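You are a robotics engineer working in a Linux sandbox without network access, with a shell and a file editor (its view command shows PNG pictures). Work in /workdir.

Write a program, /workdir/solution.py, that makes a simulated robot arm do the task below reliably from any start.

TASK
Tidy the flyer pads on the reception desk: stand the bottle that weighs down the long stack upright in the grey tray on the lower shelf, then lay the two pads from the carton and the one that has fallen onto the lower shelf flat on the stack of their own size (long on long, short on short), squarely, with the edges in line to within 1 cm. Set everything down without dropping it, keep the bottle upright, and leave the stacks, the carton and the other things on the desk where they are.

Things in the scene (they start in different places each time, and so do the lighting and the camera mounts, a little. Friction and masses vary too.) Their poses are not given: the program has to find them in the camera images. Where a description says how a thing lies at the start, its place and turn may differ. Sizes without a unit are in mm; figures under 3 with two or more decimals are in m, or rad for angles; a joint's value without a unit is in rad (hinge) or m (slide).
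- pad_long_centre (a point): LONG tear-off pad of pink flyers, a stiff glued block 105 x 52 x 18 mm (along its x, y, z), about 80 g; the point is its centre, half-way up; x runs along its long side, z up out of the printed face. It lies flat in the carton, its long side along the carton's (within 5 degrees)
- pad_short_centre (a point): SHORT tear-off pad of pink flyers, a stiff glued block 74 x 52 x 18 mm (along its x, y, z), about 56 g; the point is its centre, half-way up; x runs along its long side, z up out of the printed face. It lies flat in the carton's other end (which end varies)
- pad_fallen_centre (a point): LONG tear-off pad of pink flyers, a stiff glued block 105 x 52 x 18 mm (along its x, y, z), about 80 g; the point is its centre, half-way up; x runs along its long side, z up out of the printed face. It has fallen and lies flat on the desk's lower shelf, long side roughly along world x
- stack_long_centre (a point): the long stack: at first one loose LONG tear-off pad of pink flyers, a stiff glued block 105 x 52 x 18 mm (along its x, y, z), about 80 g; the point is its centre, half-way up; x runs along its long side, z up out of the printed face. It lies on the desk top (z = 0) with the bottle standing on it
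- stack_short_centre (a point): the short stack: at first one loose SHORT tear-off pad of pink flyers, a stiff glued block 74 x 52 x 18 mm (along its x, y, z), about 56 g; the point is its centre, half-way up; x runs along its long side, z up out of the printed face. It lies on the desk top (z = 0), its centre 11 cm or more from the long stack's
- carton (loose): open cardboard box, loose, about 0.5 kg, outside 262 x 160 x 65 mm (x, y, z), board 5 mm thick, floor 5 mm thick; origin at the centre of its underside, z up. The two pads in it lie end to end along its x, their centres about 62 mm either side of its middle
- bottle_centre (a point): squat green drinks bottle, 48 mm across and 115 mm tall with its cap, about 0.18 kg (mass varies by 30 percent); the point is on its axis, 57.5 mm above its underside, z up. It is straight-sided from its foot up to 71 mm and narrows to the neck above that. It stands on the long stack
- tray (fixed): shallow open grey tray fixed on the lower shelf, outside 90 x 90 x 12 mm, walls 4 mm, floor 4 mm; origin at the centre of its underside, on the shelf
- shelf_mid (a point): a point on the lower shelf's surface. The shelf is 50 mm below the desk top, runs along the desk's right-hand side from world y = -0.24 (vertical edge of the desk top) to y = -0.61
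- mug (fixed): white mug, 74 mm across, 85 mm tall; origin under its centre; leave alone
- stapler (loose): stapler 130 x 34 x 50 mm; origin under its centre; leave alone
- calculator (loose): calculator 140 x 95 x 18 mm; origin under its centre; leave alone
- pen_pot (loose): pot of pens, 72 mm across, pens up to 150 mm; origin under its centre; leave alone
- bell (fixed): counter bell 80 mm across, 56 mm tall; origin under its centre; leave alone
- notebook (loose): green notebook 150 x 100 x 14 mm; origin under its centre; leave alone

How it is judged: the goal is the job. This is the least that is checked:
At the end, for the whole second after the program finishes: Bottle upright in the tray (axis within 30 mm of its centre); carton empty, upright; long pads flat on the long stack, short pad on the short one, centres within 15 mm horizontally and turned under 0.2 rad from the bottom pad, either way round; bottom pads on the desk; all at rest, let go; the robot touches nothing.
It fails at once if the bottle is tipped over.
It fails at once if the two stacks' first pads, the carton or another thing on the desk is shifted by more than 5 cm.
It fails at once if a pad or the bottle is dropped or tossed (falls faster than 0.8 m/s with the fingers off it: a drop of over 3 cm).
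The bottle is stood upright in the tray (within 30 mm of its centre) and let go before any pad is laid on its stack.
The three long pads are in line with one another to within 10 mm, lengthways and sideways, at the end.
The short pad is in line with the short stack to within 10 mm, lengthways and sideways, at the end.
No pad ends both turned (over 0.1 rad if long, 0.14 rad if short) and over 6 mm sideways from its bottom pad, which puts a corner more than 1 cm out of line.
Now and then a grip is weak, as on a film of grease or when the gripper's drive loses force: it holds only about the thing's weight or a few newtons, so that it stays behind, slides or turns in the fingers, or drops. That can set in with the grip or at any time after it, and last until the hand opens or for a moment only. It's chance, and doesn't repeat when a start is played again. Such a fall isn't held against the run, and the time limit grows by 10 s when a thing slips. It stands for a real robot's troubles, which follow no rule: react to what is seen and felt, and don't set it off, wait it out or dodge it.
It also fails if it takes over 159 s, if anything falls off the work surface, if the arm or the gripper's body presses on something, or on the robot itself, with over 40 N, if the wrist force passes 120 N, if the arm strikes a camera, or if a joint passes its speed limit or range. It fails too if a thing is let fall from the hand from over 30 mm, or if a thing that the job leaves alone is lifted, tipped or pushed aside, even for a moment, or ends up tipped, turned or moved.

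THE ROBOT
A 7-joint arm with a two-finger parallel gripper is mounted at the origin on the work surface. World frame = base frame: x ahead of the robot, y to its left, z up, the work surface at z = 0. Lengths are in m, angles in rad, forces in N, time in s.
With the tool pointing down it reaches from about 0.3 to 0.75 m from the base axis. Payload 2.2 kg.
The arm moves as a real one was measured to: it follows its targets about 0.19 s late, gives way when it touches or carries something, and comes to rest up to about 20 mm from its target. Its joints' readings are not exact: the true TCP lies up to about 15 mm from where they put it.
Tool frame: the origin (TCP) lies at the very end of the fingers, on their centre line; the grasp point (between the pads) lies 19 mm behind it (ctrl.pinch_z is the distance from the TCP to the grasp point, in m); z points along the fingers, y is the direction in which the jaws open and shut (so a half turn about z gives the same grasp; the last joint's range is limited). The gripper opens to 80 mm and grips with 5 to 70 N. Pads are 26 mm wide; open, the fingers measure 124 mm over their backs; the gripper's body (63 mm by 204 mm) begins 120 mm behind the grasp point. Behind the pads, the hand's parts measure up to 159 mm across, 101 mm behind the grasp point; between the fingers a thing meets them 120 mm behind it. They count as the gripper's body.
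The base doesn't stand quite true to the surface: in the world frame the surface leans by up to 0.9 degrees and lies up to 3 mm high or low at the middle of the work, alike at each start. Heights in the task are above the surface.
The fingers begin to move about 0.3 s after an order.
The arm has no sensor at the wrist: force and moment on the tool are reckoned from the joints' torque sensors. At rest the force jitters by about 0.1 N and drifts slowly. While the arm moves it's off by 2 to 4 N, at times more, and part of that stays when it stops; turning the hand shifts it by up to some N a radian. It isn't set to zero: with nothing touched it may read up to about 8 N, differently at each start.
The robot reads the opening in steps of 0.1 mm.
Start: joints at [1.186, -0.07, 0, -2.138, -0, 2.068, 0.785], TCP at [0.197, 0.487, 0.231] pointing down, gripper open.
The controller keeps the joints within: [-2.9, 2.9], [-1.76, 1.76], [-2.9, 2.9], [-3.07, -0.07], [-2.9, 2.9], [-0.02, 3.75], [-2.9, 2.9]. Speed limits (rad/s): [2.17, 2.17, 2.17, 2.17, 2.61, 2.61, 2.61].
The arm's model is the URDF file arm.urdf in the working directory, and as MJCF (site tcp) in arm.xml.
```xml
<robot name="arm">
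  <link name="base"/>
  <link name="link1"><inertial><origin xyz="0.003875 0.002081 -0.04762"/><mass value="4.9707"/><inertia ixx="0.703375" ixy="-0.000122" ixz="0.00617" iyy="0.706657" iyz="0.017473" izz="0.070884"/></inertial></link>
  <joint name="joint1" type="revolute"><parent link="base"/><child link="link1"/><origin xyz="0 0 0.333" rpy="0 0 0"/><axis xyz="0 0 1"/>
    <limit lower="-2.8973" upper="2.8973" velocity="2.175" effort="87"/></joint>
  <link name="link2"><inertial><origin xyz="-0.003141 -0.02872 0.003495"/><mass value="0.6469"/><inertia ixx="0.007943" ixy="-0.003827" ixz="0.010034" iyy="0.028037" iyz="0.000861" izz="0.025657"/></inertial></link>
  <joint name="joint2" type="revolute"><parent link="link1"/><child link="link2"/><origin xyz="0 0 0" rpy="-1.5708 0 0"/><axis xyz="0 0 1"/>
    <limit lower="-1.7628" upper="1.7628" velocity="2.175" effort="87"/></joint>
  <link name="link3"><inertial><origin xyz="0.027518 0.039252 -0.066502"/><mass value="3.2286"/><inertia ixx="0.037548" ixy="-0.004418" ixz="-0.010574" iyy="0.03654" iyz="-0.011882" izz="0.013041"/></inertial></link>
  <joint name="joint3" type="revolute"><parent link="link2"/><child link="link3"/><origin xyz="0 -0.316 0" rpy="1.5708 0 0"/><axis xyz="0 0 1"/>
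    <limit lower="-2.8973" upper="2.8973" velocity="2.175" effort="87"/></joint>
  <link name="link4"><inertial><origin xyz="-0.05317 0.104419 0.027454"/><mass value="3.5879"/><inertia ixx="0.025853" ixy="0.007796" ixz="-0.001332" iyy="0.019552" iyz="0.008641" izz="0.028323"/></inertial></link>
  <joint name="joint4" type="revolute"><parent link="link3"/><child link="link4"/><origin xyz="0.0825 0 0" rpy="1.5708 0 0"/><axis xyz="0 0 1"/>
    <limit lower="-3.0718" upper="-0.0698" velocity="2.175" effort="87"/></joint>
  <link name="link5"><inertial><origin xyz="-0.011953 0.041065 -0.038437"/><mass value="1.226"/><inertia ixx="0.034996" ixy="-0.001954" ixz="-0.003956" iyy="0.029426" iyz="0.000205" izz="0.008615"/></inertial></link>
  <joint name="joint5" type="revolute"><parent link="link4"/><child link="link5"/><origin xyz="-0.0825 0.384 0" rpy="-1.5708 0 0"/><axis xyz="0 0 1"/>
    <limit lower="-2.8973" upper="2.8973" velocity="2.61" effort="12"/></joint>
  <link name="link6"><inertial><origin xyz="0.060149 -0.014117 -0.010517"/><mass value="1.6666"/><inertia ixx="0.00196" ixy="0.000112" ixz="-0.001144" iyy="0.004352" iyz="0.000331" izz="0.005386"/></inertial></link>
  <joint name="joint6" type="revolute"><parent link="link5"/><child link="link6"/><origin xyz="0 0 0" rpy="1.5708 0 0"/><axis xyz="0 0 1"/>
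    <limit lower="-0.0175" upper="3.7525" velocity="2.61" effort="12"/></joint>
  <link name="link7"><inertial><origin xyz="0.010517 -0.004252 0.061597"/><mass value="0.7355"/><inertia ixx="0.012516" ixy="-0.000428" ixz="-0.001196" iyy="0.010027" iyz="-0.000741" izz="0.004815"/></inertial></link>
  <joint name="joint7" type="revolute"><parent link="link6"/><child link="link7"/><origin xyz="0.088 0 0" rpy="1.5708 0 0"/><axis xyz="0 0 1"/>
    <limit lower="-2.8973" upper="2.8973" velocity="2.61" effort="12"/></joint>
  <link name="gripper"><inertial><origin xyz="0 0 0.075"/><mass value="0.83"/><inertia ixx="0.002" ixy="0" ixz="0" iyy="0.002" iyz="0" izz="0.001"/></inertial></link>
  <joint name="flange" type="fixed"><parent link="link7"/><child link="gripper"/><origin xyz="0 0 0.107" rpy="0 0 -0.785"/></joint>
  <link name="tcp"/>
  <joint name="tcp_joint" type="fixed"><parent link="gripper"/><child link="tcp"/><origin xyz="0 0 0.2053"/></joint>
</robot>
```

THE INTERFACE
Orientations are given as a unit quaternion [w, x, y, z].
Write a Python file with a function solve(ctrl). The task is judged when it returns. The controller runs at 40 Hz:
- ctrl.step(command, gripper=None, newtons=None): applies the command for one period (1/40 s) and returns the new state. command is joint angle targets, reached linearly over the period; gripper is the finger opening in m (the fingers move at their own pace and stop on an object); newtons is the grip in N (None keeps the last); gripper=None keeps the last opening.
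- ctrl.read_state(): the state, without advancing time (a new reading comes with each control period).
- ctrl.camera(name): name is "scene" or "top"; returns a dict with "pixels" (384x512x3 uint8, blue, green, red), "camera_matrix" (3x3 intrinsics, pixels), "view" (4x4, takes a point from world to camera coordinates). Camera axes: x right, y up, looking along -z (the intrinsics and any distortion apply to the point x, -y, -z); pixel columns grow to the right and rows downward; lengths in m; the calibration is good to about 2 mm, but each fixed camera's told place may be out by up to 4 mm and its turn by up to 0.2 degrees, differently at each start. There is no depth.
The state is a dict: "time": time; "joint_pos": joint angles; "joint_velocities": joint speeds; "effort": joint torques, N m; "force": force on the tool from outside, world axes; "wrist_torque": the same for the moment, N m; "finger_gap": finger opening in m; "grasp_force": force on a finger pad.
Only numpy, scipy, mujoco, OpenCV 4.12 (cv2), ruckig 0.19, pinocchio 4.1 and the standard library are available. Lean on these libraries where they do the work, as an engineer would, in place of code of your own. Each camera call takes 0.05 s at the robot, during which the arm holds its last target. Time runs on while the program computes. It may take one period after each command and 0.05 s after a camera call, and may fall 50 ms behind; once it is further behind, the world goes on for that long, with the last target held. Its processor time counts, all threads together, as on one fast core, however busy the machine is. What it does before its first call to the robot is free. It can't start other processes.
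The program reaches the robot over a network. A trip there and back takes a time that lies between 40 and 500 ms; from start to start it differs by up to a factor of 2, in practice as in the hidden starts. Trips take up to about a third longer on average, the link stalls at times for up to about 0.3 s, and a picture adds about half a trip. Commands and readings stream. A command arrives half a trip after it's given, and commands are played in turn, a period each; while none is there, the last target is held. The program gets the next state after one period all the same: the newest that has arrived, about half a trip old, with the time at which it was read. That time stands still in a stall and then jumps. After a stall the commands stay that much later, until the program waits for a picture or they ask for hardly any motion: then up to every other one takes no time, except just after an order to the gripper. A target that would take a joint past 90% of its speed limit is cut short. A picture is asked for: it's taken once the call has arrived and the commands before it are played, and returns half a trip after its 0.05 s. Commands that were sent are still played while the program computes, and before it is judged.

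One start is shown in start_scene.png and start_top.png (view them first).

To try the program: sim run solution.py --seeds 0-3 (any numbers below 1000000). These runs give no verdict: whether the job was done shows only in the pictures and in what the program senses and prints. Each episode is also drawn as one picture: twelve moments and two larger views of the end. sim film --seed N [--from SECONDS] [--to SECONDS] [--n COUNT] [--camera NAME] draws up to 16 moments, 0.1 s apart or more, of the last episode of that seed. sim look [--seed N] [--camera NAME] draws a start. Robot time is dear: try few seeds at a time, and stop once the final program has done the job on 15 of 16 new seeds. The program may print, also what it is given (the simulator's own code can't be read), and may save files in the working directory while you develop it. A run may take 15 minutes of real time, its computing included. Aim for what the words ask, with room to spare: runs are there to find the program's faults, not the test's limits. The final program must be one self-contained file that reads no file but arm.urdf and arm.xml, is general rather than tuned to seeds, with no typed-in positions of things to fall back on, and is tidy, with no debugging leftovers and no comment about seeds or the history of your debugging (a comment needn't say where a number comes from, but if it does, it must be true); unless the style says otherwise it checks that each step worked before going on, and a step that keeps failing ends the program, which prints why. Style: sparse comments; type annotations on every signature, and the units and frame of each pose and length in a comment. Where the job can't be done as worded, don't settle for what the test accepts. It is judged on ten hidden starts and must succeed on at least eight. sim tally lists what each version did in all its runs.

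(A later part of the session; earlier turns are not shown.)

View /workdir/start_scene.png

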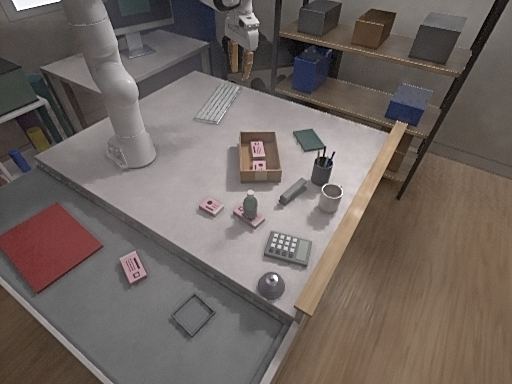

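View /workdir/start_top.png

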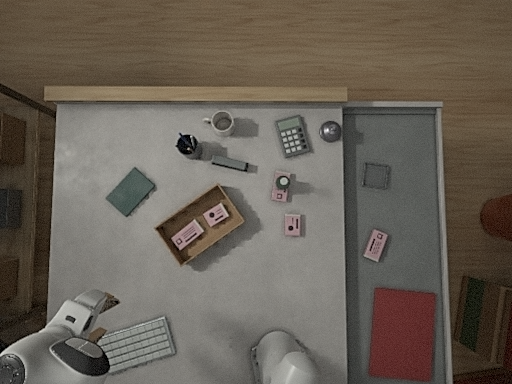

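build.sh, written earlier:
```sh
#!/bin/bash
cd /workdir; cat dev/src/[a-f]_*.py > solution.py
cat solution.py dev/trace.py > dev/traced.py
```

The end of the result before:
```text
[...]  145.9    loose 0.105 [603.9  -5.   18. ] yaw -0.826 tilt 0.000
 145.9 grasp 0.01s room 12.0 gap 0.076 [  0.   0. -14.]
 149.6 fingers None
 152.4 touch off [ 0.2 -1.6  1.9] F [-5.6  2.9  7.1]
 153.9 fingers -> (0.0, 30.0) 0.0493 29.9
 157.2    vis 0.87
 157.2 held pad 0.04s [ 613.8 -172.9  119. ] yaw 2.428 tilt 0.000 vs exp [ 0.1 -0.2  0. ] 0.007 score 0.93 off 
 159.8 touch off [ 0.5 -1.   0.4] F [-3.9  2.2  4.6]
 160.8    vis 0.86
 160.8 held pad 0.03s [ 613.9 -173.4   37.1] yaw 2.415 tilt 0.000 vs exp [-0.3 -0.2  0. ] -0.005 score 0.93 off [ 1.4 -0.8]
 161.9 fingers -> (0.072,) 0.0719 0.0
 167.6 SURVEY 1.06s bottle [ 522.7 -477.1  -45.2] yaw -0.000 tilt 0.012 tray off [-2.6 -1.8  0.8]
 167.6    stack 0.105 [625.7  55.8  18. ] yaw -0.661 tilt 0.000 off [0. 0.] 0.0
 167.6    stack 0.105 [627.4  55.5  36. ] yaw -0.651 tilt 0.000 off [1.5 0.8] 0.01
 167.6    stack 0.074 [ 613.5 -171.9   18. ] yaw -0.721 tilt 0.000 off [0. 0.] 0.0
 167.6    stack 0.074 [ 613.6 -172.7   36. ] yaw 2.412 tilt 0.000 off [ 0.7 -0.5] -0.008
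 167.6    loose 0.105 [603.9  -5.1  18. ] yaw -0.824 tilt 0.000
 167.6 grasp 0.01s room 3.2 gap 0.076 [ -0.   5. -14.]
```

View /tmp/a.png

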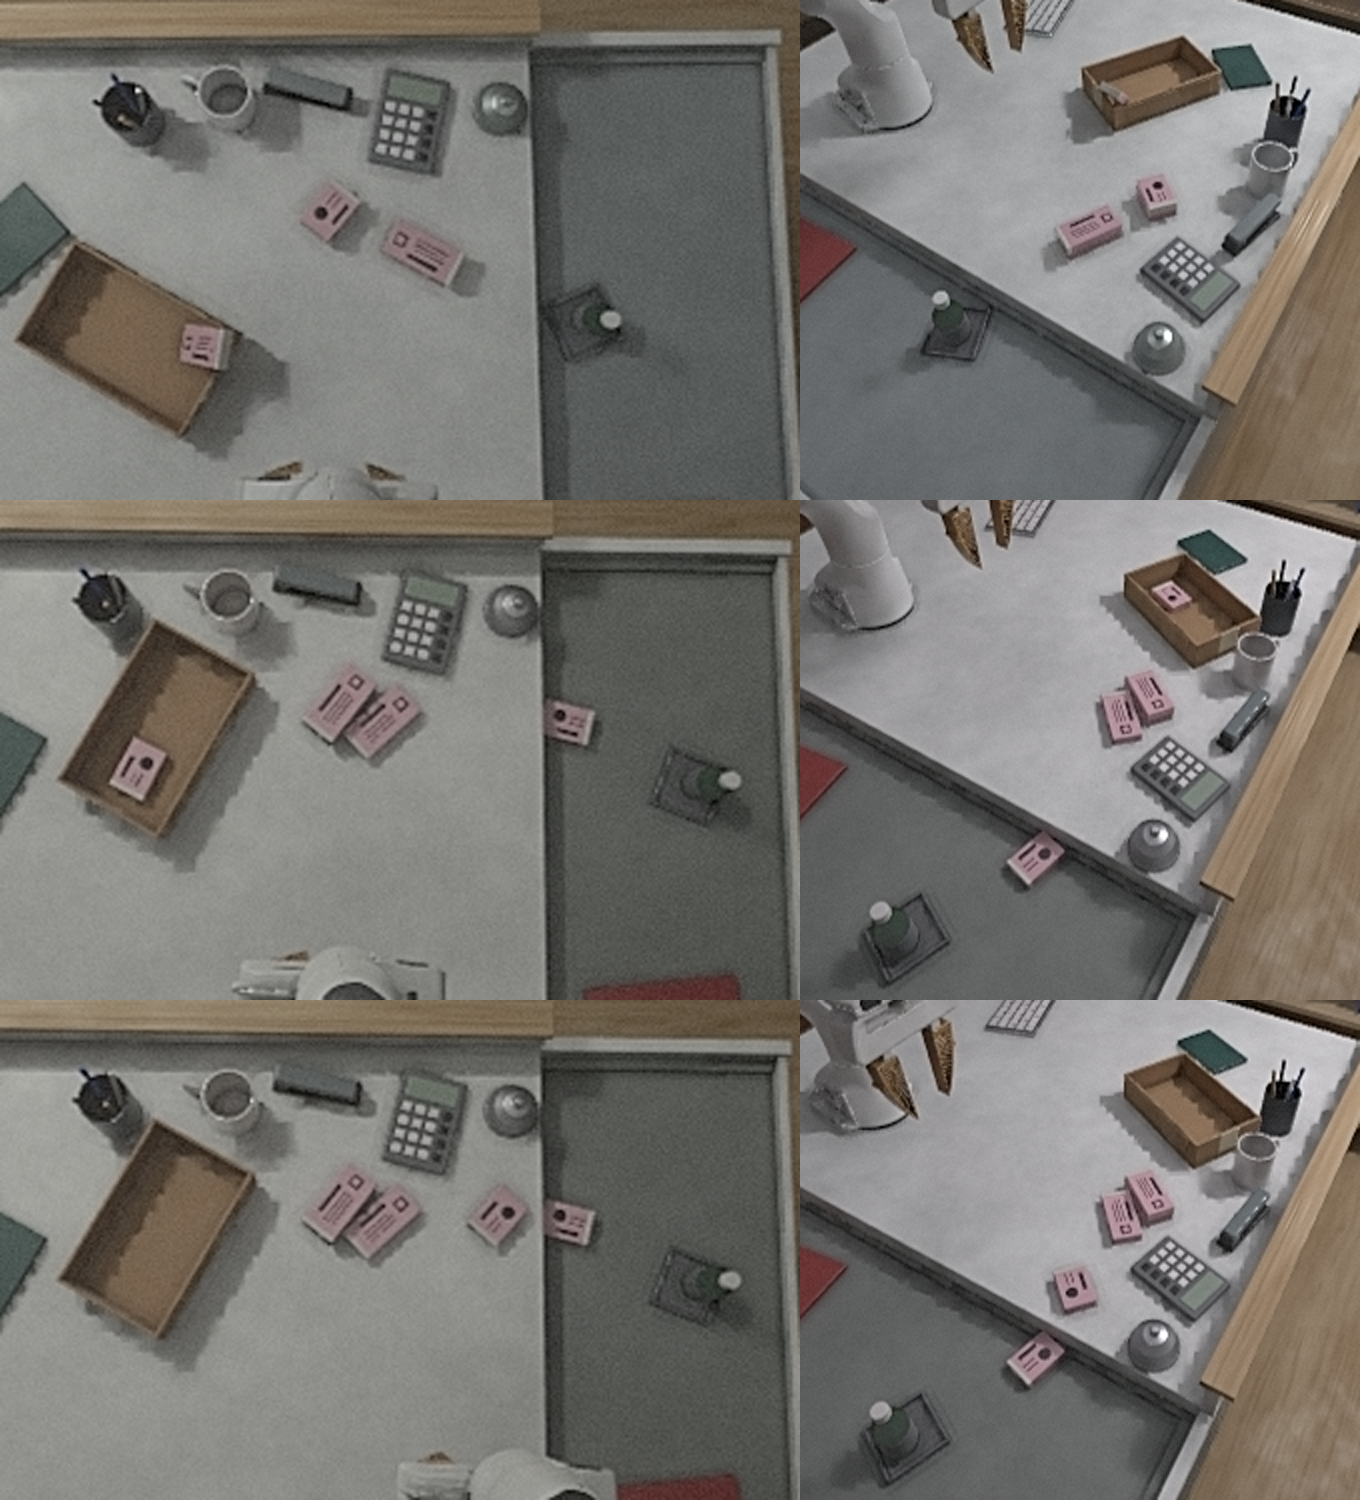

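```bash
cd /workdir; cat > /tmp/t.py <<'E'
exec(open('dev/show.py').read().split("if __name__")[0])
import solution as S,inspect
src=inspect.getsource(S.find_standing_bottle).replace("        if peak > best[0] and","        OUT.append((z,score.copy()))\n        if peak > best[0] and")
S.OUT=[];exec(src,S.__dict__)
for sd in range(1,16):
    R=load(sd);o=[]
    for i,p in enumerate(R['pics']):
        if p[0]!='top':continue
        S.OUT.clear();b=S.find_standing_bottle(pic(R,i),pic(R,i+1),None)
        c=tuple(np.round((b.translation[:2]-AREA_MIN)/.004).astype(int).tolist());true=0;false=0
        for z,s in S.OUT:
            k=int((DESK_EDGE_Y-AREA_MIN[1])/.004)
            if z<0:s[k:]=0
            else:s[:k]=0
            true=max(true,s.max());cv2.circle(s,c,12,0,-1);false=max(false,s.max())
        o.append(f'{true:.2f}/{false:.2f}')
    print(sd,*o)
E
OMP_NUM_THREADS=1 python /tmp/t.py
```

```text
1 1.32/0.29 1.32/0.28 1.45/0.26 1.46/0.27 1.46/0.28 1.45/0.27
2 0.99/0.30 1.34/0.27 1.37/0.24 1.36/0.27 1.35/0.30
3 1.05/0.13 1.22/0.15 1.23/0.11 1.21/0.09 1.23/0.11
4 1.35/0.44 1.44/0.53 1.44/0.46 1.44/0.47 1.44/0.53
5 0.98/0.24 1.10/0.24 1.10/0.26 1.11/0.24 1.10/0.25
6 0.82/0.26 1.01/0.26 1.02/0.27 1.02/0.26 0.99/0.24
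7 1.20/0.14 1.44/0.13 1.43/0.13 1.43/0.12 1.44/0.15
8 1.11/0.09 1.32/0.16 1.32/0.18 1.32/0.17 1.32/0.18
9 0.75/0.23 1.08/0.21 1.06/0.17 1.08/0.22 1.09/0.21
10 0.62/0.24 1.07/0.29 1.11/0.28 1.08/0.27 1.10/0.28
11 1.25/0.19 1.46/0.17 1.46/0.17 1.47/0.17 1.46/0.16 1.48/0.19
12 1.33/0.21 1.50/0.21 1.50/0.23 1.50/0.21 1.50/0.21 1.50/0.22 1.50/0.21 1.50/0.24
13 0.94/0.12 1.29/0.10 1.26/0.10 1.28/0.10 1.28/0.14 1.25/0.12 1.27/0.11 1.28/0.13 1.27/0.11
14 0.84/0.22 1.23/0.22 1.24/0.25 1.28/0.25 1.26/0.25 1.28/0.24 1.22/0.20 1.24/0.21 1.24/0.20
15 0.70/0.12 0.72/0.16 0.90/0.15 1.20/0.14 1.21/0.17 1.19/0.15 1.21/0.17 1.20/0.13 1.18/0.14
```

```bash
cd /workdir; python - <<'E'
import sys;sys.path.insert(0,'dev');from ed import *
edit('a_head.py',("from scipy.special","from scipy.spatial import KDTree\nfrom scipy.special"))
edit('d_find.py',("best = (0.3, None)","best = (0.35, None)"),
('''def find_pads_from_above''','''def pink_patches(top: Picture, clear: Array, min_area: int) -> list[Array]:
    pink = (top.magenta > PINK) & (top.orange < 0.11)
    closed = cv2.morphologyEx(pink.astype(np.uint8), cv2.MORPH_CLOSE, np.ones((3, 3)))
    return top.blobs(closed & clear, min_area)


def find_pads_from_above'''),('''    pink = (top.magenta > PINK) & (top.orange < 0.11)
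    pink = cv2.morphologyEx(pink.astype(np.uint8), cv2.MORPH_CLOSE, np.ones((3, 3)))
    pads: list''','''    pads: list'''),("top.blobs(pink & clear, 100)","pink_patches(top, clear, 100)"),
('''def share_in_view''','''def find_leaning_pad(top: Picture, scene: Picture, length: float, carton: Pose,
                     known: list[Array]) -> Pad | None:
    """A pad that leans steeply on something, its low edge on the floor; `known` is left out."""
    views = [(top, top.clear_of(known)),
             (scene, scene.clear_of(known + carton_walls(carton, scene.camera.eye)))]

    def grounded(pose: Pose) -> Pose:
        lowest = Pad(length, pose).solid()[:, Z].min()
        rise = floor_under(pose.translation, carton) - lowest
        return top.camera.slide(pose, pose.translation[Z] + rise)

    def pink_covered(pad: Pad) -> float:
        return sum(float(np.sum((np.clip(picture.magenta / PINK, 0, 2) - 1)
                                * clear * (1 - picture.clear_of([pad.solid()]))))
                   for picture, clear in views)

    matches = []
    for pixels in pink_patches(*views[0], 60)[:2]:
        x, y, z = top.camera.lift(pixels, 0.03).mean(axis=0)
        for axis, angle in product((ROLL, PITCH), (-1.0, -0.75, -0.45, 0.45, 0.75, 1.0)):
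            lean = twist(angle * np.eye(6)[axis])
            centre = grounded(flat_pose(x, y, z) * lean).translation
            guesses = [flat_pose(*centre, yaw) * lean for yaw in np.arange(-np.pi, np.pi, 0.15)]
            matches.append(match_print(*views[0], length, guesses, 0.014, 0.6))
    freedom = {**ON_PLANE, ROLL: 0.15, PITCH: 0.15}
    # From above, leaning either way looks much the same: the outlines decide.
    pads = [Pad(length, grounded(fit_pad(views[:1], Pad(length, grounded(pose)), freedom)))
            for score, pose in sorted(matches, key=lambda match: -match[0])[:5] if score > 0.45]
    return max(pads, key=pink_covered, default=None)


def share_in_view'''))
E
dev/build.sh; cat > /tmp/t.py <<'E'
exec(open('dev/show.py').read().split("if __name__")[0])
import solution as S,inspect,time
src=inspect.getsource(S.find_leaning_pad).replace("    return max(pads","    print([round(m[0],2) for m in matches]);OUT[:]=[(p,pink_covered(p)) for p in pads]\n    return max(pads")
S.OUT=[];exec(src,S.__dict__)
R=load(13);i=[i for i,p in enumerate(R['pics']) if p[0]=='top'];car=find_carton(pic(R,0));top,sc=pic(R,i[-1]),pic(R,i[-1]+1)
known=[apply(p.pose,block((-.06,.06),(-.035,.035),(-.02,.04))) for p in find_pads_from_above(top,car,[])]
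t=time.time();p=S.find_leaning_pad(top,sc,LONG,car,known);print(time.time()-t)
ims=[]
for q,c in S.OUT:
    print(q.pose.translation,pin.rpy.matrixToRpy(q.pose.rotation),c)
    ims.append(np.vstack([draw(v,[('',pad_body(LONG))]+pad_print(LONG)[-1:],q.pose,22,7,p.pose.translation) for v in(top,sc)]))
cv2.imwrite('/tmp/a.png',np.hstack(ims))
E
OMP_NUM_THREADS=1 python /tmp/t.py
```

View /tmp/a.png

```text
[0.22, 0.23, 0.24, 0.24, 0.22, 0.21, 0.76, 0.43, 0.28, 0.43, 0.74, 0.81]
0.46072888374328613
[0.434  0.2332 0.0586] [0.0589 0.9206 1.4663] 10.05807113647461
[0.4333 0.2299 0.0627] [ 0.2641 -1.1875  1.2211] -93.06369018554688
[0.4339 0.2332 0.0585] [0.055  0.9165 1.4626] 11.027103424072266
```

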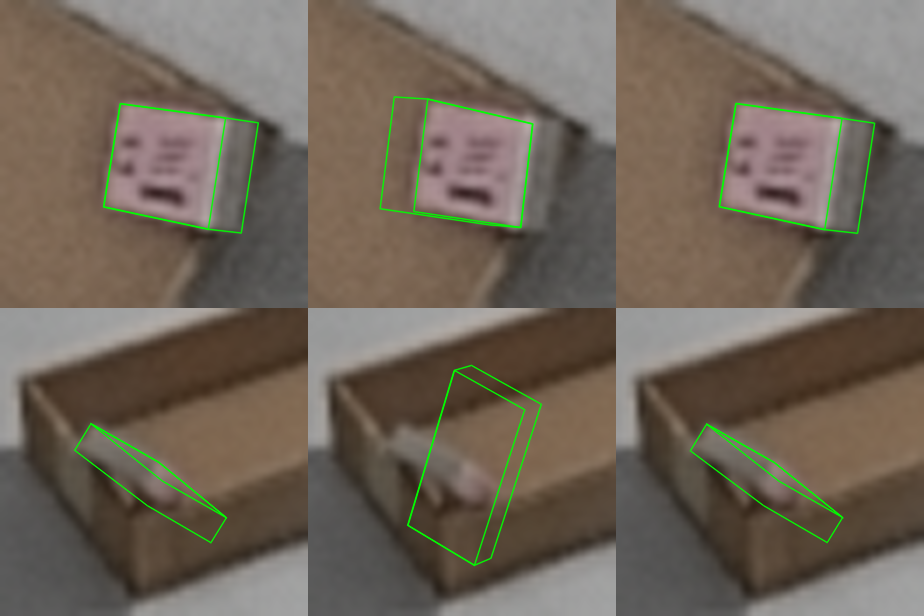

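```bash
cd /workdir; cat > dev/src/f_job.py <<'E'
# ---------------------------------------------------------------- planning grasps and routes

PAD_GRIP_HEIGHT, BOTTLE_GRIP_HEIGHT = 0.004, 0.030  # of the TCP above the thing's underside, m


def outline_points(corners: Array) -> Array:
    """Points about 4 mm apart round a closed polygon."""
    return np.vstack([np.linspace(a, b, 2 + int(np.linalg.norm(b - a) / 0.004))
                      for a, b in zip(corners, np.roll(corners, -1, axis=0))])


def rim_points(pose: Pose, length: float, width: float, z: float = 0.0) -> Array:
    """Points round a rectangle (m) that lies at the height z (m) in the frame `pose`."""
    corners = block((-length / 2, length / 2), (-width / 2, width / 2), (z,))[[0, 1, 3, 2]]
    return apply(pose, outline_points(corners))


def finger_room(tool: Pose, gap: float, obstacles: Array) -> float:
    """Least distance from the fingers to the obstacle points, m; negative when they clash."""
    x, y, z = apply(tool.inverse(), obstacles).T
    outward = np.abs(y) - gap / 2
    thickness = np.interp(-z, FINGER_BACKS, FINGER_THICKNESS)
    distance = np.max([np.abs(x) - FINGER_HALF_WIDTH, -outward, outward - thickness], axis=0)
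    return float(distance[z < 0.001].min(initial=1.0))


def plan_pad_grasp(pad: Pad, obstacles: Array) -> tuple[float, Pose, float]:
    """Least room left round the fingers (m), the tool's pose and the opening (m)."""
    obstacles = obstacles[np.linalg.norm((obstacles - pad.pose.translation)[:, :2], axis=1) < 0.12]
    # For a leaning pad the hand tips half-way now, and as far the other way to lay it flat.
    roll, pitch, yaw = pin.rpy.matrixToRpy(pad.pose.rotation)
    rotation = pin.rpy.rpyToMatrix(roll, pitch / 2, yaw) @ POINTING_DOWN.rotation
    depth = PAD_HEIGHT - PAD_GRIP_HEIGHT - FINGER_HALF_WIDTH * abs(np.sin(pitch / 2)) / 2
    options = []
    for along, aside, gap in product(np.array([0, -0.1, 0.1, -0.2, 0.2]) * pad.length,
                                     (0, -0.002, 0.002, -0.005, 0.005),
                                     (0.076, 0.072, 0.068, 0.064, 0.060)):
        tool = Pose(rotation, pad.pose.act(np.array([along, aside, -depth])))
        room = min(finger_room(tool, gap, obstacles) - 0.002, (gap - PAD_WIDTH) / 2 - abs(aside))
        options.append((room - 0.25 * abs(along), room, tool, gap))
    return max(options, key=lambda option: option[0])[1:]


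def plan_drag(pad: Pad, obstacles: Array) -> Array | None:
    """A slide (x, y in m) over free floor that leaves a hemmed-in pad with room to be gripped."""
    best = (0.0, None)
    for distance, angle in product((0.035, 0.055), np.arange(12) * np.pi / 6):
        shift = distance * np.array([np.cos(angle), np.sin(angle)])
        stages = [shifted(pad.pose, *(share * shift)) for share in (0.3, 0.65, 1.0)]
        if not any(np.any(np.all(np.abs(apply(stage.inverse(), obstacles)[:, :2])
                                 < (pad.length / 2, PAD_WIDTH / 2), axis=1)) for stage in stages):
            room = plan_pad_grasp(Pad(pad.length, stages[-1]), obstacles)[0]
            # Toward the robot is better: the desk's other things stand at the back.
            merit = min(room, 0.007) - 0.02 * (distance + shift[X])
            if merit > best[0]:
                best = (merit, shift)
    return best[1]


def plan_route(start: Pose, goal: Pose, obstacles: Array, berth: float) -> list[Pose]:
    """Poses leading to `goal` that keep `berth` (m) aside of the obstacle points if they can."""
    tree = KDTree(obstacles[:, :2])
    a, b = start.translation[:2], goal.translation[:2]

    def cost(bend: Array) -> float:
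        total = 0.0
        for first, second in ((a, bend), (bend, b)):
            intrusion = np.maximum(0, berth - tree.query(np.linspace(first, second, 25))[0])
            total += np.linalg.norm(second - first) * (1 + 20 * intrusion.mean() / berth)
        return total

    bend = min((np.array(point) for point in product(
        np.arange(0.33, max(a[X], b[X]) + 0.04, 0.025), np.linspace(a[Y], b[Y], 9))), key=cost)
    if cost(bend) + 0.06 > cost((a + b) / 2):
        return [goal]
    share = np.linalg.norm(bend - a) / (np.linalg.norm(bend - a) + np.linalg.norm(b - bend))
    rotation = Pose.Interpolate(start, goal, float(share)).rotation
    return [Pose(rotation, np.r_[bend, start.translation[Z]]), goal]


# ---------------------------------------------------------------- what is known of the desk

IN_LINE = 0.0065  # largest offset of a pad's edges that is left uncorrected after letting go, m


@dataclass
class Stack:
    length: float  # m
    wanted: int
    pads: list[Pad] = field(default_factory=list)  # bottom first
    in_view: bool = False  # whether the last survey saw its top pad

    def next_pose(self) -> Pose:
        """Where the next pad belongs: over the mean of those already there."""
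        x, y, _ = np.mean([pad.pose.translation for pad in self.pads], axis=0)
        return flat_pose(x, y, PAD_HEIGHT * (len(self.pads) + 1), yaw_of(self.pads[0].pose))


def out_of_line(pose: Pose, under: Pose, length: float) -> float:
    """Largest offset of a pad's edges from those of another, m."""
    x, y, _ = np.abs(under.actInv(pose.translation))
    turn = abs(wrap_half_turn(yaw_of(pose) - yaw_of(under)))
    return float(max(x + turn * PAD_WIDTH / 2, y + turn * length / 2))


class Desk:
    """The poses of the things, as last seen; made from the first pair of camera shots."""

    def __init__(self, shots: dict[str, dict[str, Array]]) -> None:
        self.cameras: dict[str, Camera] = {}
        for name, shot in shots.items():
            camera = Camera(shot["camera_matrix"], Pose(np.linalg.inv(shot["view"])))
            camera.saturation = Picture(shot["pixels"], camera).pad_magenta() / PAD_MAGENTA
            self.cameras[name] = camera
        top, scene = (self.picture(name, shots[name]) for name in ("top", "scene"))
        self.carton = find_carton(top)
        self.bottle = find_standing_bottle(top, scene, None)
        self.cameras["top"], self.cameras["scene"], self.robot_base = align_cameras(
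            top.camera, scene.camera, self.pads_seen_twice(top, scene))

        top, scene = (self.picture(name, shots[name]) for name in ("top", "scene"))
        self.carton, self.tray = find_carton(top), find_tray(scene)
        self.bottle_start = at_height(self.bottle, PAD_HEIGHT)
        self.stacks = {LONG: Stack(LONG, 3), SHORT: Stack(SHORT, 2)}
        self.loose: list[Pad] = []
        self.update(top, scene)
        self.bare_spot = self.find_bare_spot(top)

    def picture(self, name: str, shot: dict[str, Array]) -> Picture:
        return Picture(shot["pixels"], self.cameras[name])

    def pads_seen_twice(self, top: Picture, scene: Picture) -> list[tuple[Pose, Pose]]:
        clear = scene.clear_of(self.screens())
        pairs = []
        for pad in self.pads_from_above(top):
            score, pose = match_print(scene, clear, pad.length, [pad.pose], 0.02, 0.6)
            if score > 0.7:
                pairs.append((pad.pose, fit_pad([(scene, clear)], Pad(pad.length, pose), ON_PLANE)))
        if not pairs:
            raise StepFailed("no pad is seen by both cameras")
        return pairs

    def pads_from_above(self, top: Picture) -> list[Pad]:
        """All but a pad that the bottle stands on."""
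        return [pad for pad in find_pads_from_above(top, self.carton, [self.bottle_solid()])
                if spacing(pad.pose, self.bottle) > 0.065]

    def find_bare_spot(self, top: Picture) -> Pose:
        """A patch of empty desk near the bottle."""
        clear = top.clear_of(self.solids() + [apply(self.bottle, ring(0.1, 0.0))]).astype(np.float32)
        grey = np.log(np.maximum(top.grey, 1))

        def cost(spot: Pose) -> float:
            patch = (spot, (0.07, 0.07), 0.005)
            return (spacing(spot, self.bottle) + 2 * top.rectify(grey, *patch).std()
                    + 5 * (1 - top.rectify(clear, *patch).mean()))

        return min((flat_pose(x, y, 0.0) for x in np.arange(0.32, 0.51, 0.03)
                    for y in np.arange(DESK_EDGE_Y + 0.08, 0.3, 0.03)), key=cost)

    def update(self, top: Picture, scene: Picture) -> None:
        """Find the bottle and the pads anew, in pictures that the arm is out of."""
        self.bottle = find_standing_bottle(top, scene, self.bottle_start)
        self.loose = []
        for stack in self.stacks.values():
            stack.in_view = False
        for pad in self.pads_from_above(top):
            pad.pose = find_height(top, scene, pad, self.screens())
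            self.file_pad(pad, scene)
        for stack in self.stacks.values():
            if stack.pads:
                self.account_for(stack, top, scene)

    def file_pad(self, pad: Pad, scene: Picture) -> None:
        """Enter a pad as the top of its stack, or as loose."""
        stack, place = self.stacks[pad.length], pad.pose.translation
        floor = floor_under(place, self.carton)
        level = round((place[Z] - floor) / PAD_HEIGHT) - 1
        height = floor + PAD_HEIGHT * (level + 1)
        is_flat = tilt_of(pad.pose) < 0.13 and abs(place[Z] - height) < 0.006
        if is_flat:
            pad.pose = levelled(scene.camera.slide(pad.pose, height), height)
        if stack.pads:
            on_stack = spacing(pad.pose, stack.pads[0].pose) < 0.045
        else:
            on_stack = pad.length == SHORT or spacing(pad.pose, self.bottle_start) < 0.06
        if is_flat and floor == 0.0 and on_stack and 0 <= level <= len(stack.pads):
            del stack.pads[level:]
            # The scene camera also measures the pad in the hand, so its errors cancel.
            clear = scene.clear_of(self.screens() + self.other_stack(stack))
            pad.pose = fit_pad([(scene, clear)], pad, ON_PLANE, stack.pads)
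            if all(out_of_line(pad.pose, under.pose, pad.length) < IN_LINE for under in stack.pads):
                stack.pads.append(pad)
                stack.in_view = True
                return
        self.loose.append(pad)

    def account_for(self, stack: Stack, top: Picture, scene: Picture) -> None:
        """Check that the stack is in its place, and look harder for a pad of it that is missing."""
        if top.rectify(top.magenta, stack.pads[0].pose, (0.03, 0.02)).max() < PINK:
            raise GiveUp("a stack has been knocked from its place")
        if sum(pad.length == stack.length for pad in self.all_pads()) < stack.wanted:
            known = [pad.solid() for pad in self.all_pads()] + [self.bottle_solid()]
            pad = find_leaning_pad(top, scene, stack.length, self.carton, known)
            if pad is not None:
                self.loose.append(pad)

    def bottle_in_tray(self) -> bool:
        x, y, z = np.abs(self.tray.actInv(self.bottle.translation))
        return bool(max(x, y) < 0.02 and z < 0.008 and tilt_of(self.bottle) < 0.12)

    def steps_left(self) -> int:
        return (not self.bottle_in_tray()) + sum(stack.wanted - len(stack.pads)
                                                 for stack in self.stacks.values())

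    def all_pads(self) -> list[Pad]:
        return self.loose + [pad for stack in self.stacks.values() for pad in stack.pads]

    def bottle_solid(self) -> Array:
        return apply(self.bottle, bottle_body())

    def screens(self) -> list[Array]:
        """Solids that can hide a pad from the scene camera."""
        return carton_walls(self.carton, self.cameras["scene"].eye) + [self.bottle_solid()]

    def other_stack(self, stack: Stack) -> list[Array]:
        return [pad.solid() for other in self.stacks.values() if other is not stack
                for pad in other.pads]

    def solids(self) -> list[Array]:
        """The coloured things, with a disc for the long stack while the bottle hides it."""
        carton = block((-CARTON_LENGTH / 2, CARTON_LENGTH / 2),
                       (-CARTON_WIDTH / 2, CARTON_WIDTH / 2), (0.0, CARTON_HEIGHT))
        solids = [pad.solid() for pad in self.all_pads()] + [apply(self.carton, carton)]
        if not self.stacks[LONG].pads:
            solids.append(apply(self.bottle_start, ring(0.07, 0.0)))
        return solids + [self.bottle_solid()]

    def pad_and_carton_rims(self, but: Pad | None = None) -> Array:
        return np.vstack([rim_points(self.carton, CARTON_LENGTH - inset, CARTON_WIDTH - inset,
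                                     CARTON_HEIGHT) for inset in (0.0, 2 * BOARD)]
                         + [rim_points(pad.pose, pad.length, PAD_WIDTH)
                            for pad in self.all_pads() if pad is not but])

    def obstacles(self, but: Pad | None = None) -> Array:
        """Points on the upper edges of whatever the fingers might meet."""
        return np.r_[self.pad_and_carton_rims(but), self.bottle_solid(),
                     rim_points(self.tray, TRAY_SIZE, TRAY_SIZE, TRAY_HEIGHT - TRAY_FLOOR),
                     outline_points(block((AREA_MIN[X], AREA_MAX[X]), (DESK_EDGE_Y,)))]


# ---------------------------------------------------------------- the job

PAD_WEIGHTS, BOTTLE_WEIGHT = {LONG: 0.8, SHORT: 0.55}, 1.8  # N
TRAVEL_Z, CARRY_Z = 0.160, 0.105  # of the TCP: above everything, and above all but the pens; m
LOOKOUT_X, LOOKOUT_Z = 0.29, 0.20  # with the TCP drawn back to here the arm hides nothing; m
MAX_SWING = 0.6  # largest tilt of the hand at which a pad is set down, rad
MAX_FAILURES = 7


class Job:
    desk: Desk

    def __init__(self, ctrl: Any) -> None:
        self.arm = Arm(ctrl, Kinematics())
        self.failures = 0

    def picture(self, name: str) -> Picture:
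        return self.desk.picture(name, self.arm.look(name))

    def rise(self) -> Leg:
        here = self.arm.tool
        return at_height(here, max(TRAVEL_Z, here.translation[Z])), FAST

    def facing_camera(self, place: Pose, z: float) -> Pose:
        """The tool over `place` at height z (m), with both fingers in the scene camera's view."""
        x, y, _ = self.desk.cameras["scene"].eye - place.translation
        return self.arm.handier(flat_pose(*place.translation[:2], z, np.arctan2(y, x))
                                * POINTING_DOWN)

    # ---- surveying and calibrating

    def first_survey(self) -> None:
        self.desk = Desk({name: self.arm.look(name) for name in ("top", "scene")})
        self.arm.kinematics.base = self.desk.robot_base

    def survey(self) -> None:
        arm = self.arm
        lookout = flat_pose(LOOKOUT_X, np.clip(arm.tool.translation[Y], -0.1, 0.15), LOOKOUT_Z)
        arm.move(self.rise(), (arm.handier(lookout * POINTING_DOWN), FAST), guarded=False)
        top, scene = self.picture("top"), self.picture("scene")
        arm.free_force = np.array(arm.state["force"])
        self.desk.update(top, scene)

    def sight_fingers(self, doubt: float) -> bool:
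        """Correct the kinematics from the fingers, if seen within `doubt` pixels of their place."""
        scene = self.picture("scene")
        arm, camera = self.arm, scene.camera
        seen = find_fingers(scene, arm.tool, arm.gap, self.desk.solids())
        if seen is None:
            return False
        pixel = camera.project(seen.translation)
        if np.linalg.norm(pixel - camera.project(arm.tool.translation)) > doubt:
            return False
        arm.kinematics.observe(arm.joints,
                               lambda tool: (camera.project(tool.translation) - pixel) / 0.4)
        return True

    def note_touch(self, z: float) -> None:
        """Correct the kinematics from the fingertips resting on the level z (m)."""
        tips = block((-FINGER_HALF_WIDTH, FINGER_HALF_WIDTH), np.array([-0.5, 0.5]) * self.arm.gap)
        self.arm.kinematics.observe(
            self.arm.joints, lambda tool: np.array([apply(tool, tips)[:, Z].min() - z]) / 0.001)

    def calibrate_hand(self) -> None:
        """See the fingers above bare desk, touch it, and see them above the tray."""
        arm, spot, tray = self.arm, self.desk.bare_spot, self.desk.tray
        arm.hold(PERIOD, 0.074, GRIP_FORCE)
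        arm.move(self.rise(), (self.facing_camera(spot, TRAVEL_Z + 0.02), FAST),
                 (self.facing_camera(spot, 0.045 + 0.025 * self.failures), STEADY))
        if not self.sight_fingers(9.0):
            raise StepFailed("the fingers were not seen")
        arm.touch_down(at_height(arm.tool, 0.0), 0.012)
        self.note_touch(0.0)
        arm.move(self.rise(), (self.facing_camera(tray, TRAVEL_Z), FAST),
                 (self.facing_camera(tray, 0.06), FAST))
        self.sight_fingers(8.0)

    # ---- the bottle

    def bottle_goal(self) -> Pose:
        """The tray's centre, or a little off it to leave room for gripping a pad beside it."""
        tray = self.desk.tray
        goal = flat_pose(*tray.translation)
        for pad in self.desk.loose:
            lack = 0.115 - spacing(pad.pose, tray)
            if lack > 0:
                away = (tray.translation - pad.pose.translation)[:2]
                goal = shifted(goal, *(min(lack, 0.008) * away / np.linalg.norm(away)))
        return goal

    def move_bottle(self) -> None:
        arm, bottle = self.arm, self.desk.bottle
        foot = bottle.translation[Z]
        arm.hold(PERIOD, 0.076)
        over = self.facing_camera(bottle, foot + BOTTLE_HEIGHT + 0.02)
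        arm.move(self.rise(), (at_height(over, TRAVEL_Z), FAST), (over, STEADY))
        self.sight_fingers(3.5)
        arm.move((over, STEADY), (at_height(over, foot + BOTTLE_GRIP_HEIGHT), 0.15))
        arm.grip(2 * BOTTLE_RADIUS, BOTTLE_WEIGHT)

        grip = arm.tool.inverse() * flat_pose(*arm.tool.translation[:2], foot)
        carry_z = max(foot, floor_under(bottle.translation, self.desk.carton) + PAD_HEIGHT) + 0.02
        arm.move((shifted(arm.tool, z=carry_z - foot), STEADY))
        scene = self.picture("scene")
        arm.check_grip()
        expected = arm.tool * grip
        slip = expected.inverse() * find_held_bottle(scene, expected, hand_solids(arm.tool, arm.gap))
        if slip.translation[Z] < -0.012 or tilt_of(slip) > 0.2:
            raise StepFailed("the bottle did not come up with the hand")

        # Low, and round the pads: should it slide down, it has little to fall and nothing to sweep.
        goal = self.bottle_goal()
        route = plan_route(expected, at_height(goal, carry_z), self.desk.pad_and_carton_rims(),
                           BOTTLE_RADIUS + 0.015) + [shifted(goal, z=0.03)]
        arm.touch_down(goal * grip.inverse(), 0.008,
                       [(pose * grip.inverse(), STEADY) for pose in route])
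        arm.release(0.074)
        arm.move((shifted(arm.tool, z=BOTTLE_HEIGHT - BOTTLE_GRIP_HEIGHT), STEADY), guarded=False)

    # ---- the pads

    def drag_pad(self, pad: Pad, shift: Array) -> None:
        """Slide the pad by `shift` (x, y in m), pressing on it with shut fingers."""
        arm = self.arm
        tool = arm.handier(pad.pose * flat_pose(0, 0, 0, np.pi / 2) * POINTING_DOWN)
        arm.hold(PERIOD, 0.004)
        arm.touch_down(tool, 0.006, [(at_height(tool, TRAVEL_Z), FAST),
                                     (shifted(tool, z=0.02), STEADY)])
        pressing = shifted(arm.tool, z=-0.007)
        arm.move((pressing, CREEP), (shifted(pressing, *shift), SLOW))
        arm.settle()
        arm.move(self.rise(), guarded=False)

    def pick_pad(self, pad: Pad) -> Pose:
        """Grip the pad; returns its pose in the tool frame."""
        arm, obstacles = self.arm, self.desk.obstacles(but=pad)
        floor = floor_under(pad.pose.translation, self.desk.carton)
        on_floor = tilt_of(pad.pose) < 0.01 and pad.pose.translation[Z] < floor + PAD_HEIGHT + 0.006
        room, grasp, gap = plan_pad_grasp(pad, obstacles)
        if room < 0.002 and on_floor and (shift := plan_drag(pad, obstacles)) is not None:
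            self.drag_pad(pad, shift)
            raise StepFailed("a pad had to be dragged clear before it could be gripped")
        if room < -0.004:
            raise StepFailed("there is no room for the fingers beside a pad")

        grasp = arm.handier(grasp)
        arm.hold(PERIOD, gap)
        approach = [(at_height(grasp, TRAVEL_Z - 0.02), FAST)]
        # The carton has the fingers' colour, so they are looked for there only after a failure.
        if floor != BOARD or self.failures:
            over = at_height(grasp, floor + 0.125)
            arm.move(*approach, (over, FAST))
            self.sight_fingers(2.5)
            approach = [(over, STEADY)]
        approach.append((shifted(grasp, z=PAD_HEIGHT), STEADY))
        if on_floor:
            arm.touch_down(at_height(grasp, floor), 0.006, approach)
            if arm.tool.translation[Z] > floor + 0.010:
                raise StepFailed("a finger landed on something on its way down beside the pad")
            self.note_touch(floor)
            approach = []
        arm.move(*approach, (grasp, SLOW))
        arm.grip(PAD_WIDTH, PAD_WEIGHTS[pad.length])
        self.desk.loose.remove(pad)
        grip = grasp.inverse() * pad.pose
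        grip.translation[Y] = 0.0  # the jaws have centred it
        return grip

    def viewing_pose(self, stack: Stack, grip: Pose) -> Pose:
        """The tool above the stack, turned no more than the scene camera needs to see the pad."""
        arm, options = self.arm, []
        for turn in (0.0, 0.3, -0.3, 0.6, -0.6, 0.9, -0.9):
            pose = arm.handier(stack.next_pose() * flat_pose(0, 0, 0, turn), grip)
            tool = at_height(pose * grip.inverse(), CARRY_Z)
            share = share_in_view(self.desk.cameras["scene"], Pad(stack.length, tool * grip),
                                  hand_solids(tool, arm.gap))
            options.append((min(share, 0.7) - 0.12 * abs(turn), tool))
        return max(options, key=lambda option: option[0])[1]

    def carry_to_stack(self, stack: Stack, grip: Pose) -> None:
        """Lift the held pad clear of the carton and take it, round the bottle, to be looked at."""
        arm = self.arm
        lifted = at_height(arm.tool, CARRY_Z + stack.length / 2 * np.sin(tilt_of(arm.tool * grip)))
        route = plan_route(lifted, self.viewing_pose(stack, grip), self.desk.bottle_solid(), 0.05)
        arm.move((lifted, STEADY), *((pose, 0.35) for pose in route))

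    def look_at_held_pad(self, stack: Stack, grip: Pose, resting: bool) -> Pose | None:
        """The pose of the pad held at `grip` (tool frame), if the scene camera can make it out."""
        arm = self.arm
        scene = self.picture("scene")
        arm.check_grip()
        expected = Pad(stack.length, arm.tool * grip)
        hidden = hand_solids(arm.tool, arm.gap)
        if resting:
            hidden += self.desk.other_stack(stack)
            return find_pad_near(scene, expected, hidden, 0.006, stack.pads)
        if not stack.in_view:  # what covered it may have shifted it
            uppermost = stack.pads[-1]
            pose = find_pad_near(scene, uppermost, hidden + [expected.solid()], 0.02, stack.pads[:-1])
            uppermost.pose = uppermost.pose if pose is None else pose
        return find_hanging_pad(scene, expected, hidden)

    def put_aside(self, grip: Pose) -> None:
        """Take a pad that has swung to bare desk, and tip the hand to level it as far as is safe."""
        arm = self.arm
        pose = arm.tool * grip
        level = flat_pose(*self.desk.bare_spot.translation[:2], CARRY_Z, yaw_of(pose)) * grip.inverse()
        upright = levelled(level, CARRY_Z) * POINTING_DOWN
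        arm.move((Pose.Interpolate(upright, level, MAX_SWING / (np.pi - tilt_of(grip))), STEADY))

    def lay_pad(self, pad: Pad) -> None:
        arm, stack = self.arm, self.desk.stacks[pad.length]
        grip = self.pick_pad(pad)
        self.carry_to_stack(stack, grip)
        seen = self.look_at_held_pad(stack, grip, resting=False)
        seen_from = arm.tool
        if seen is not None:
            grip = seen_from.inverse() * seen
            if np.pi - tilt_of(grip) > MAX_SWING:
                self.put_aside(grip)
                raise StepFailed("the pad has swung in the fingers")

        goal = arm.handier(stack.next_pose(), grip)
        resting_z = goal.translation[Z] + 0.001
        approach = [(at_height(goal * grip.inverse(), CARRY_Z), STEADY),
                    (shifted(goal, z=0.018) * grip.inverse(), STEADY)]
        for _ in range(3):
            arm.touch_down(goal * grip.inverse(), 0.007, approach)
            excess = (arm.tool * grip).translation[Z] - resting_z
            if not -0.012 < excess < 0.02:
                raise StepFailed("the pad did not come to rest on the stack")
            if seen is not None:  # the touch gives the pad's height, which one camera could not
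                seen = self.desk.cameras["scene"].slide(seen, seen.translation[Z] - excess)
                grip, seen = seen_from.inverse() * seen, None
            grip = arm.tool.inverse() * at_height(arm.tool * grip, resting_z)
            measured = self.look_at_held_pad(stack, grip, resting=True)
            if measured is not None:
                grip = arm.tool.inverse() * measured
            if out_of_line(arm.tool * grip, goal, pad.length) < 0.0035:
                break
            approach = [(shifted(arm.tool, z=0.007), SLOW)]
        obstacles = self.desk.obstacles()
        arm.release(max((gap for gap in (0.072, 0.068, 0.064)
                         if finger_room(arm.tool, gap, obstacles) > 0.004), default=0.060))

    # ---- the order of the work, and what to do when a step fails

    def next_step(self) -> None:
        desk = self.desk
        if not desk.bottle_in_tray():
            self.move_bottle()
            return
        todo = [pad for pad in desk.loose
                if 0 < len(desk.stacks[pad.length].pads) < desk.stacks[pad.length].wanted]
        if not todo:
            raise StepFailed("a pad is missing from view, or does not lie print up")
        # A pad that lies on something else goes first.
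        self.lay_pad(max(todo, key=lambda pad: round(
            pad.pose.translation[Z] - floor_under(pad.pose.translation, desk.carton), 3)))

    def recover(self) -> None:
        """Set down whatever is still in the fingers, and open them."""
        arm = self.arm
        arm.held_width = 0.0
        arm.settle()
        while arm.load and arm.gap > 0.008 and arm.tool.translation[Z] > SHELF_Z:
            goal = shifted(arm.tool, z=-0.018)
            arm.move((goal, 2 * CREEP), guarded=False)
            arm.settle()
            if arm.tool.translation[Z] > goal.translation[Z] + 0.004:
                break
        if arm.gap < 0.056:
            arm.release(0.066)

    def count_failure(self, problem: str) -> None:
        self.failures += 1
        print(f"{self.arm.state['time']:.0f} s: {problem}")
        if self.failures == MAX_FAILURES:
            raise GiveUp(f"{MAX_FAILURES} steps have failed, the last because {problem}")

    def attempt(self, step: Callable[[], None]) -> bool:
        try:
            step()
        except StepFailed as problem:
            self.recover()
            self.count_failure(str(problem))
            return False
        return True

    def insist(self, step: Callable[[], None]) -> None:
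        while not self.attempt(step):
            pass

    def run(self) -> None:
        self.insist(self.first_survey)
        self.insist(self.calibrate_hand)
        while steps_left := self.desk.steps_left():
            completed = self.attempt(self.next_step)
            self.insist(self.survey)
            if completed and self.desk.steps_left() >= steps_left:
                self.count_failure("what was set down is not in its place")


def solve(ctrl: Any) -> None:
    cv2.setNumThreads(1)
    try:
        Job(ctrl).run()
    except (StepFailed, GiveUp) as problem:
        print(f"Stopped: {problem}")
    else:
        print("The bottle stands in the tray and the pads are stacked.")
E
python - <<'E'
import sys;sys.path.insert(0,'dev');from ed import *
edit('a_head.py',("TRAY_SIZE, TRAY_FLOOR = 0.090, 0.004","TRAY_SIZE, TRAY_HEIGHT, TRAY_FLOOR = 0.090, 0.012, 0.004"))
edit('d_find.py',("stack: Pose | None) -> Pose | None:","stack: Pose | None) -> Pose:"),('''    if pose is None:
        return None
    if pose.translation[Z] > 0''','''    if pose is None:
        raise StepFailed("the bottle is not seen standing")
    if pose.translation[Z] > 0'''),('''    return fit_pose(views, lambda eye: bottle_faces(), pose,
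                    {X: 0.01, Y: 0.01, Z: 0.01, ROLL: 0.03, PITCH: 0.03})
''','''    return fit_pose(views, lambda eye: bottle_faces(), pose,
                    {X: 0.01, Y: 0.01, Z: 0.01, ROLL: 0.04, PITCH: 0.04})
'''))
between('d_find.py','def find_held_pad','def find_held_bottle','''def find_pad_near(scene: Picture, expected: Pad, hidden: list[Array], reach: float,
                  below: Sequence[Pad] = ()) -> Pose | None:
    """A level pad of known height and turn, within `reach` (m) of where it is expected."""
    if share_in_view(scene.camera, expected, hidden) < 0.18:
        return None
    clear, length = scene.clear_of(hidden), expected.length
    level = levelled(expected.pose, expected.pose.translation[Z])
    score, pose = match_print(scene, clear, length, [level], reach)
    if score < 0.45:
        return None
    fitted = fit_pad([(scene, clear)], Pad(length, pose), {X: 0.005, Y: 0.005, YAW: 0.02}, below)
    return fitted if spacing(fitted, pose) < 0.005 else None


def find_hanging_pad(scene: Picture, expected: Pad, hidden: list[Array]) -> Pose | None:
    """A pad held in the air, which may have slid or swung about the jaws' axis."""
    clear, length = scene.clear_of(hidden), expected.length
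    score, pose = match_print(scene, clear, length, [expected.pose], 0.01)
    swung = [expected.pose * twist([0, 0, 0, 0, pitch, 0]) for pitch in np.arange(-8, 9) * 0.15]
    far_score, far_pose = match_print(scene, clear, length, swung, 0.02)
    if far_score > max(score + 0.12, 0.65):
        pose = far_pose
    elif score < 0.45:
        return None
    pose = fit_pad([(scene, clear)], Pad(length, pose), {X: 0.005, Y: 0.005, YAW: 0.02, PITCH: 0.1})
    if tilt_of(pose) > 0.13:
        return pose
    level = Pad(length, levelled(pose, expected.pose.translation[Z]))
    return find_pad_near(scene, level, hidden, 0.004)


''')
s=open('dev/trace.py').read()
s=s.replace("_J[0].cameras.items()","_D[0].cameras.items()").replace("_J=[None]","_J=[None];_D=[None]").replace("    _R['cams']=_cams()","    _D[0]=j;_R['cams']=_cams()").replace("_wrap(Job,'interpret',_int)","_wrap(Desk,'update',_int)")
s=s.replace("def _hp(r,dt,pic,exp,hid,below):","def _hp(r,dt,pic,exp,hid,reach=0,below=()):\n    if reach==.004:return").replace("_wrap(_G,'find_held_pad',_hp)","_wrap(_G,'find_pad_near',_hp);_wrap(_G,'find_hanging_pad',_hp)\n_wrap(_G,'plan_route',lambda r,dt,*a:_p(f'route {dt:.2f}s',[p.translation[:2].round(3) for p in r]))\n_wrap(_G,'plan_drag',lambda r,dt,*a:_p(f'>>> drag {dt:.2f}s',r))")
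s=s.replace("lambda r,dt,p,o:_p(f'grasp","lambda r,dt,p,o:p in _D[0].loose and _p(f'grasp")
open('dev/trace.py','w').write(s)
s=open('dev/t3.py').read()
s=s[:s.index("    j=S.Job")]+'''    j=S.Job(Fake(p));t=time.process_time();j.first_survey();t=time.process_time()-t;d=j.desk
    g=j.bottle_goal();r=S.plan_route(d.bottle,g,d.pad_and_carton_rims(),.039)
    fp=[p for p in d.loose if p.pose.translation[2]<0][0];b=d.bottle;d.bottle=g
    r2=S.plan_route(fp.pose,b,d.bottle_solid(),.05)
    print(k+1,round(t,2),'bottle',b.translation,'short',d.stacks[S.SHORT].pads[0].pose.translation[:2],'route',[x.translation[:2].round(2) for x in r],len(r2),[round(1000*S.plan_pad_grasp(p,d.obstacles(p))[0]) for p in d.loose])
'''
open('dev/t3.py','w').write(s)
E
dev/build.sh; OMP_NUM_THREADS=1 python dev/t3.py
```

```text
1 2.19 bottle [ 0.5449 -0.0718  0.0177] short [0.5804 0.0481] route [array([ 0.59, -0.36])] 1 [12, 10, 7]
2 1.92 bottle [0.4528 0.0524 0.0168] short [ 0.5398 -0.0744] route [array([ 0.46, -0.13]), array([ 0.52, -0.43])] 1 [12, 7, 10]
3 1.55 bottle [ 0.543  -0.1598  0.0184] short [0.463  0.0437] route [array([ 0.6 , -0.33])] 1 [12, 10, 8]
4 1.32 bottle [0.4988 0.0786 0.0178] short [ 0.641  -0.1571] route [array([ 0.55, -0.44])] 1 [12, 8, 8]
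5 1.53 bottle [ 0.4608 -0.0539  0.0176] short [ 0.5637 -0.1521] route [array([ 0.51, -0.22]), array([ 0.62, -0.31])] 1 [8, 12, 8]
6 1.47 bottle [ 0.4672 -0.151   0.0169] short [0.5212 0.0137] route [array([ 0.42, -0.35])] 1 [12, 8, 8]
7 1.61 bottle [ 0.6076 -0.0801  0.0171] short [0.5289 0.0107] route [array([ 0.52, -0.42])] 1 [12, 8, 8]
8 1.57 bottle [0.5502 0.0555 0.0188] short [ 0.5028 -0.0972] route [array([ 0.62, -0.3 ])] 1 [12, 9, 8]
9 1.56 bottle [ 0.4646 -0.151   0.017 ] short [0.4831 0.0832] route [array([ 0.33, -0.32]), array([ 0.47, -0.42])] 1 [7, 6, 8]
10 2.03 bottle [0.4703 0.0558 0.0147] short [ 0.6321 -0.1795] route [array([ 0.51, -0.31])] 1 [8, 12, 8]
11 1.73 bottle [ 0.4173 -0.0485  0.0178] short [ 0.5228 -0.1004] route [array([ 0.52, -0.39])] 1 [12, 10, 9]
12 1.57 bottle [ 0.437  -0.1454  0.017 ] short [ 0.4952 -0.0026] route [array([ 0.5 , -0.32])] 2 [10, 10, 7]
13 1.43 bottle [ 0.5494 -0.09    0.0172] short [0.6203 0.0547] route [array([ 0.46, -0.32])] 1 [8, 12, 6]
14 1.66 bottle [ 0.5578 -0.0924  0.017 ] short [0.5756 0.1004] route [array([ 0.61, -0.36])] 1 [12, 8, 8]
15 1.94 bottle [0.6392 0.0431 0.0168] short [ 0.6132 -0.1716] route [array([ 0.36, -0.28]), array([ 0.52, -0.47])] 1 [9, 9, 9]
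16 2.93 bottle [ 0.5445 -0.1041  0.0165] short [0.493  0.0595] route [array([ 0.49, -0.39])] 1 [8, 12, 10]
17 1.42 bottle [0.5877 0.0169 0.0206] short [ 0.4592 -0.1297] route [array([ 0.53, -0.16]), array([ 0.36, -0.44])] 1 [8, 12, 9]
18 1.66 bottle [ 0.5252 -0.1437  0.0168] short [ 0.5305 -0.043 ] route [array([ 0.33, -0.37]), array([ 0.55, -0.45])] 1 [12, 9, 9]
```

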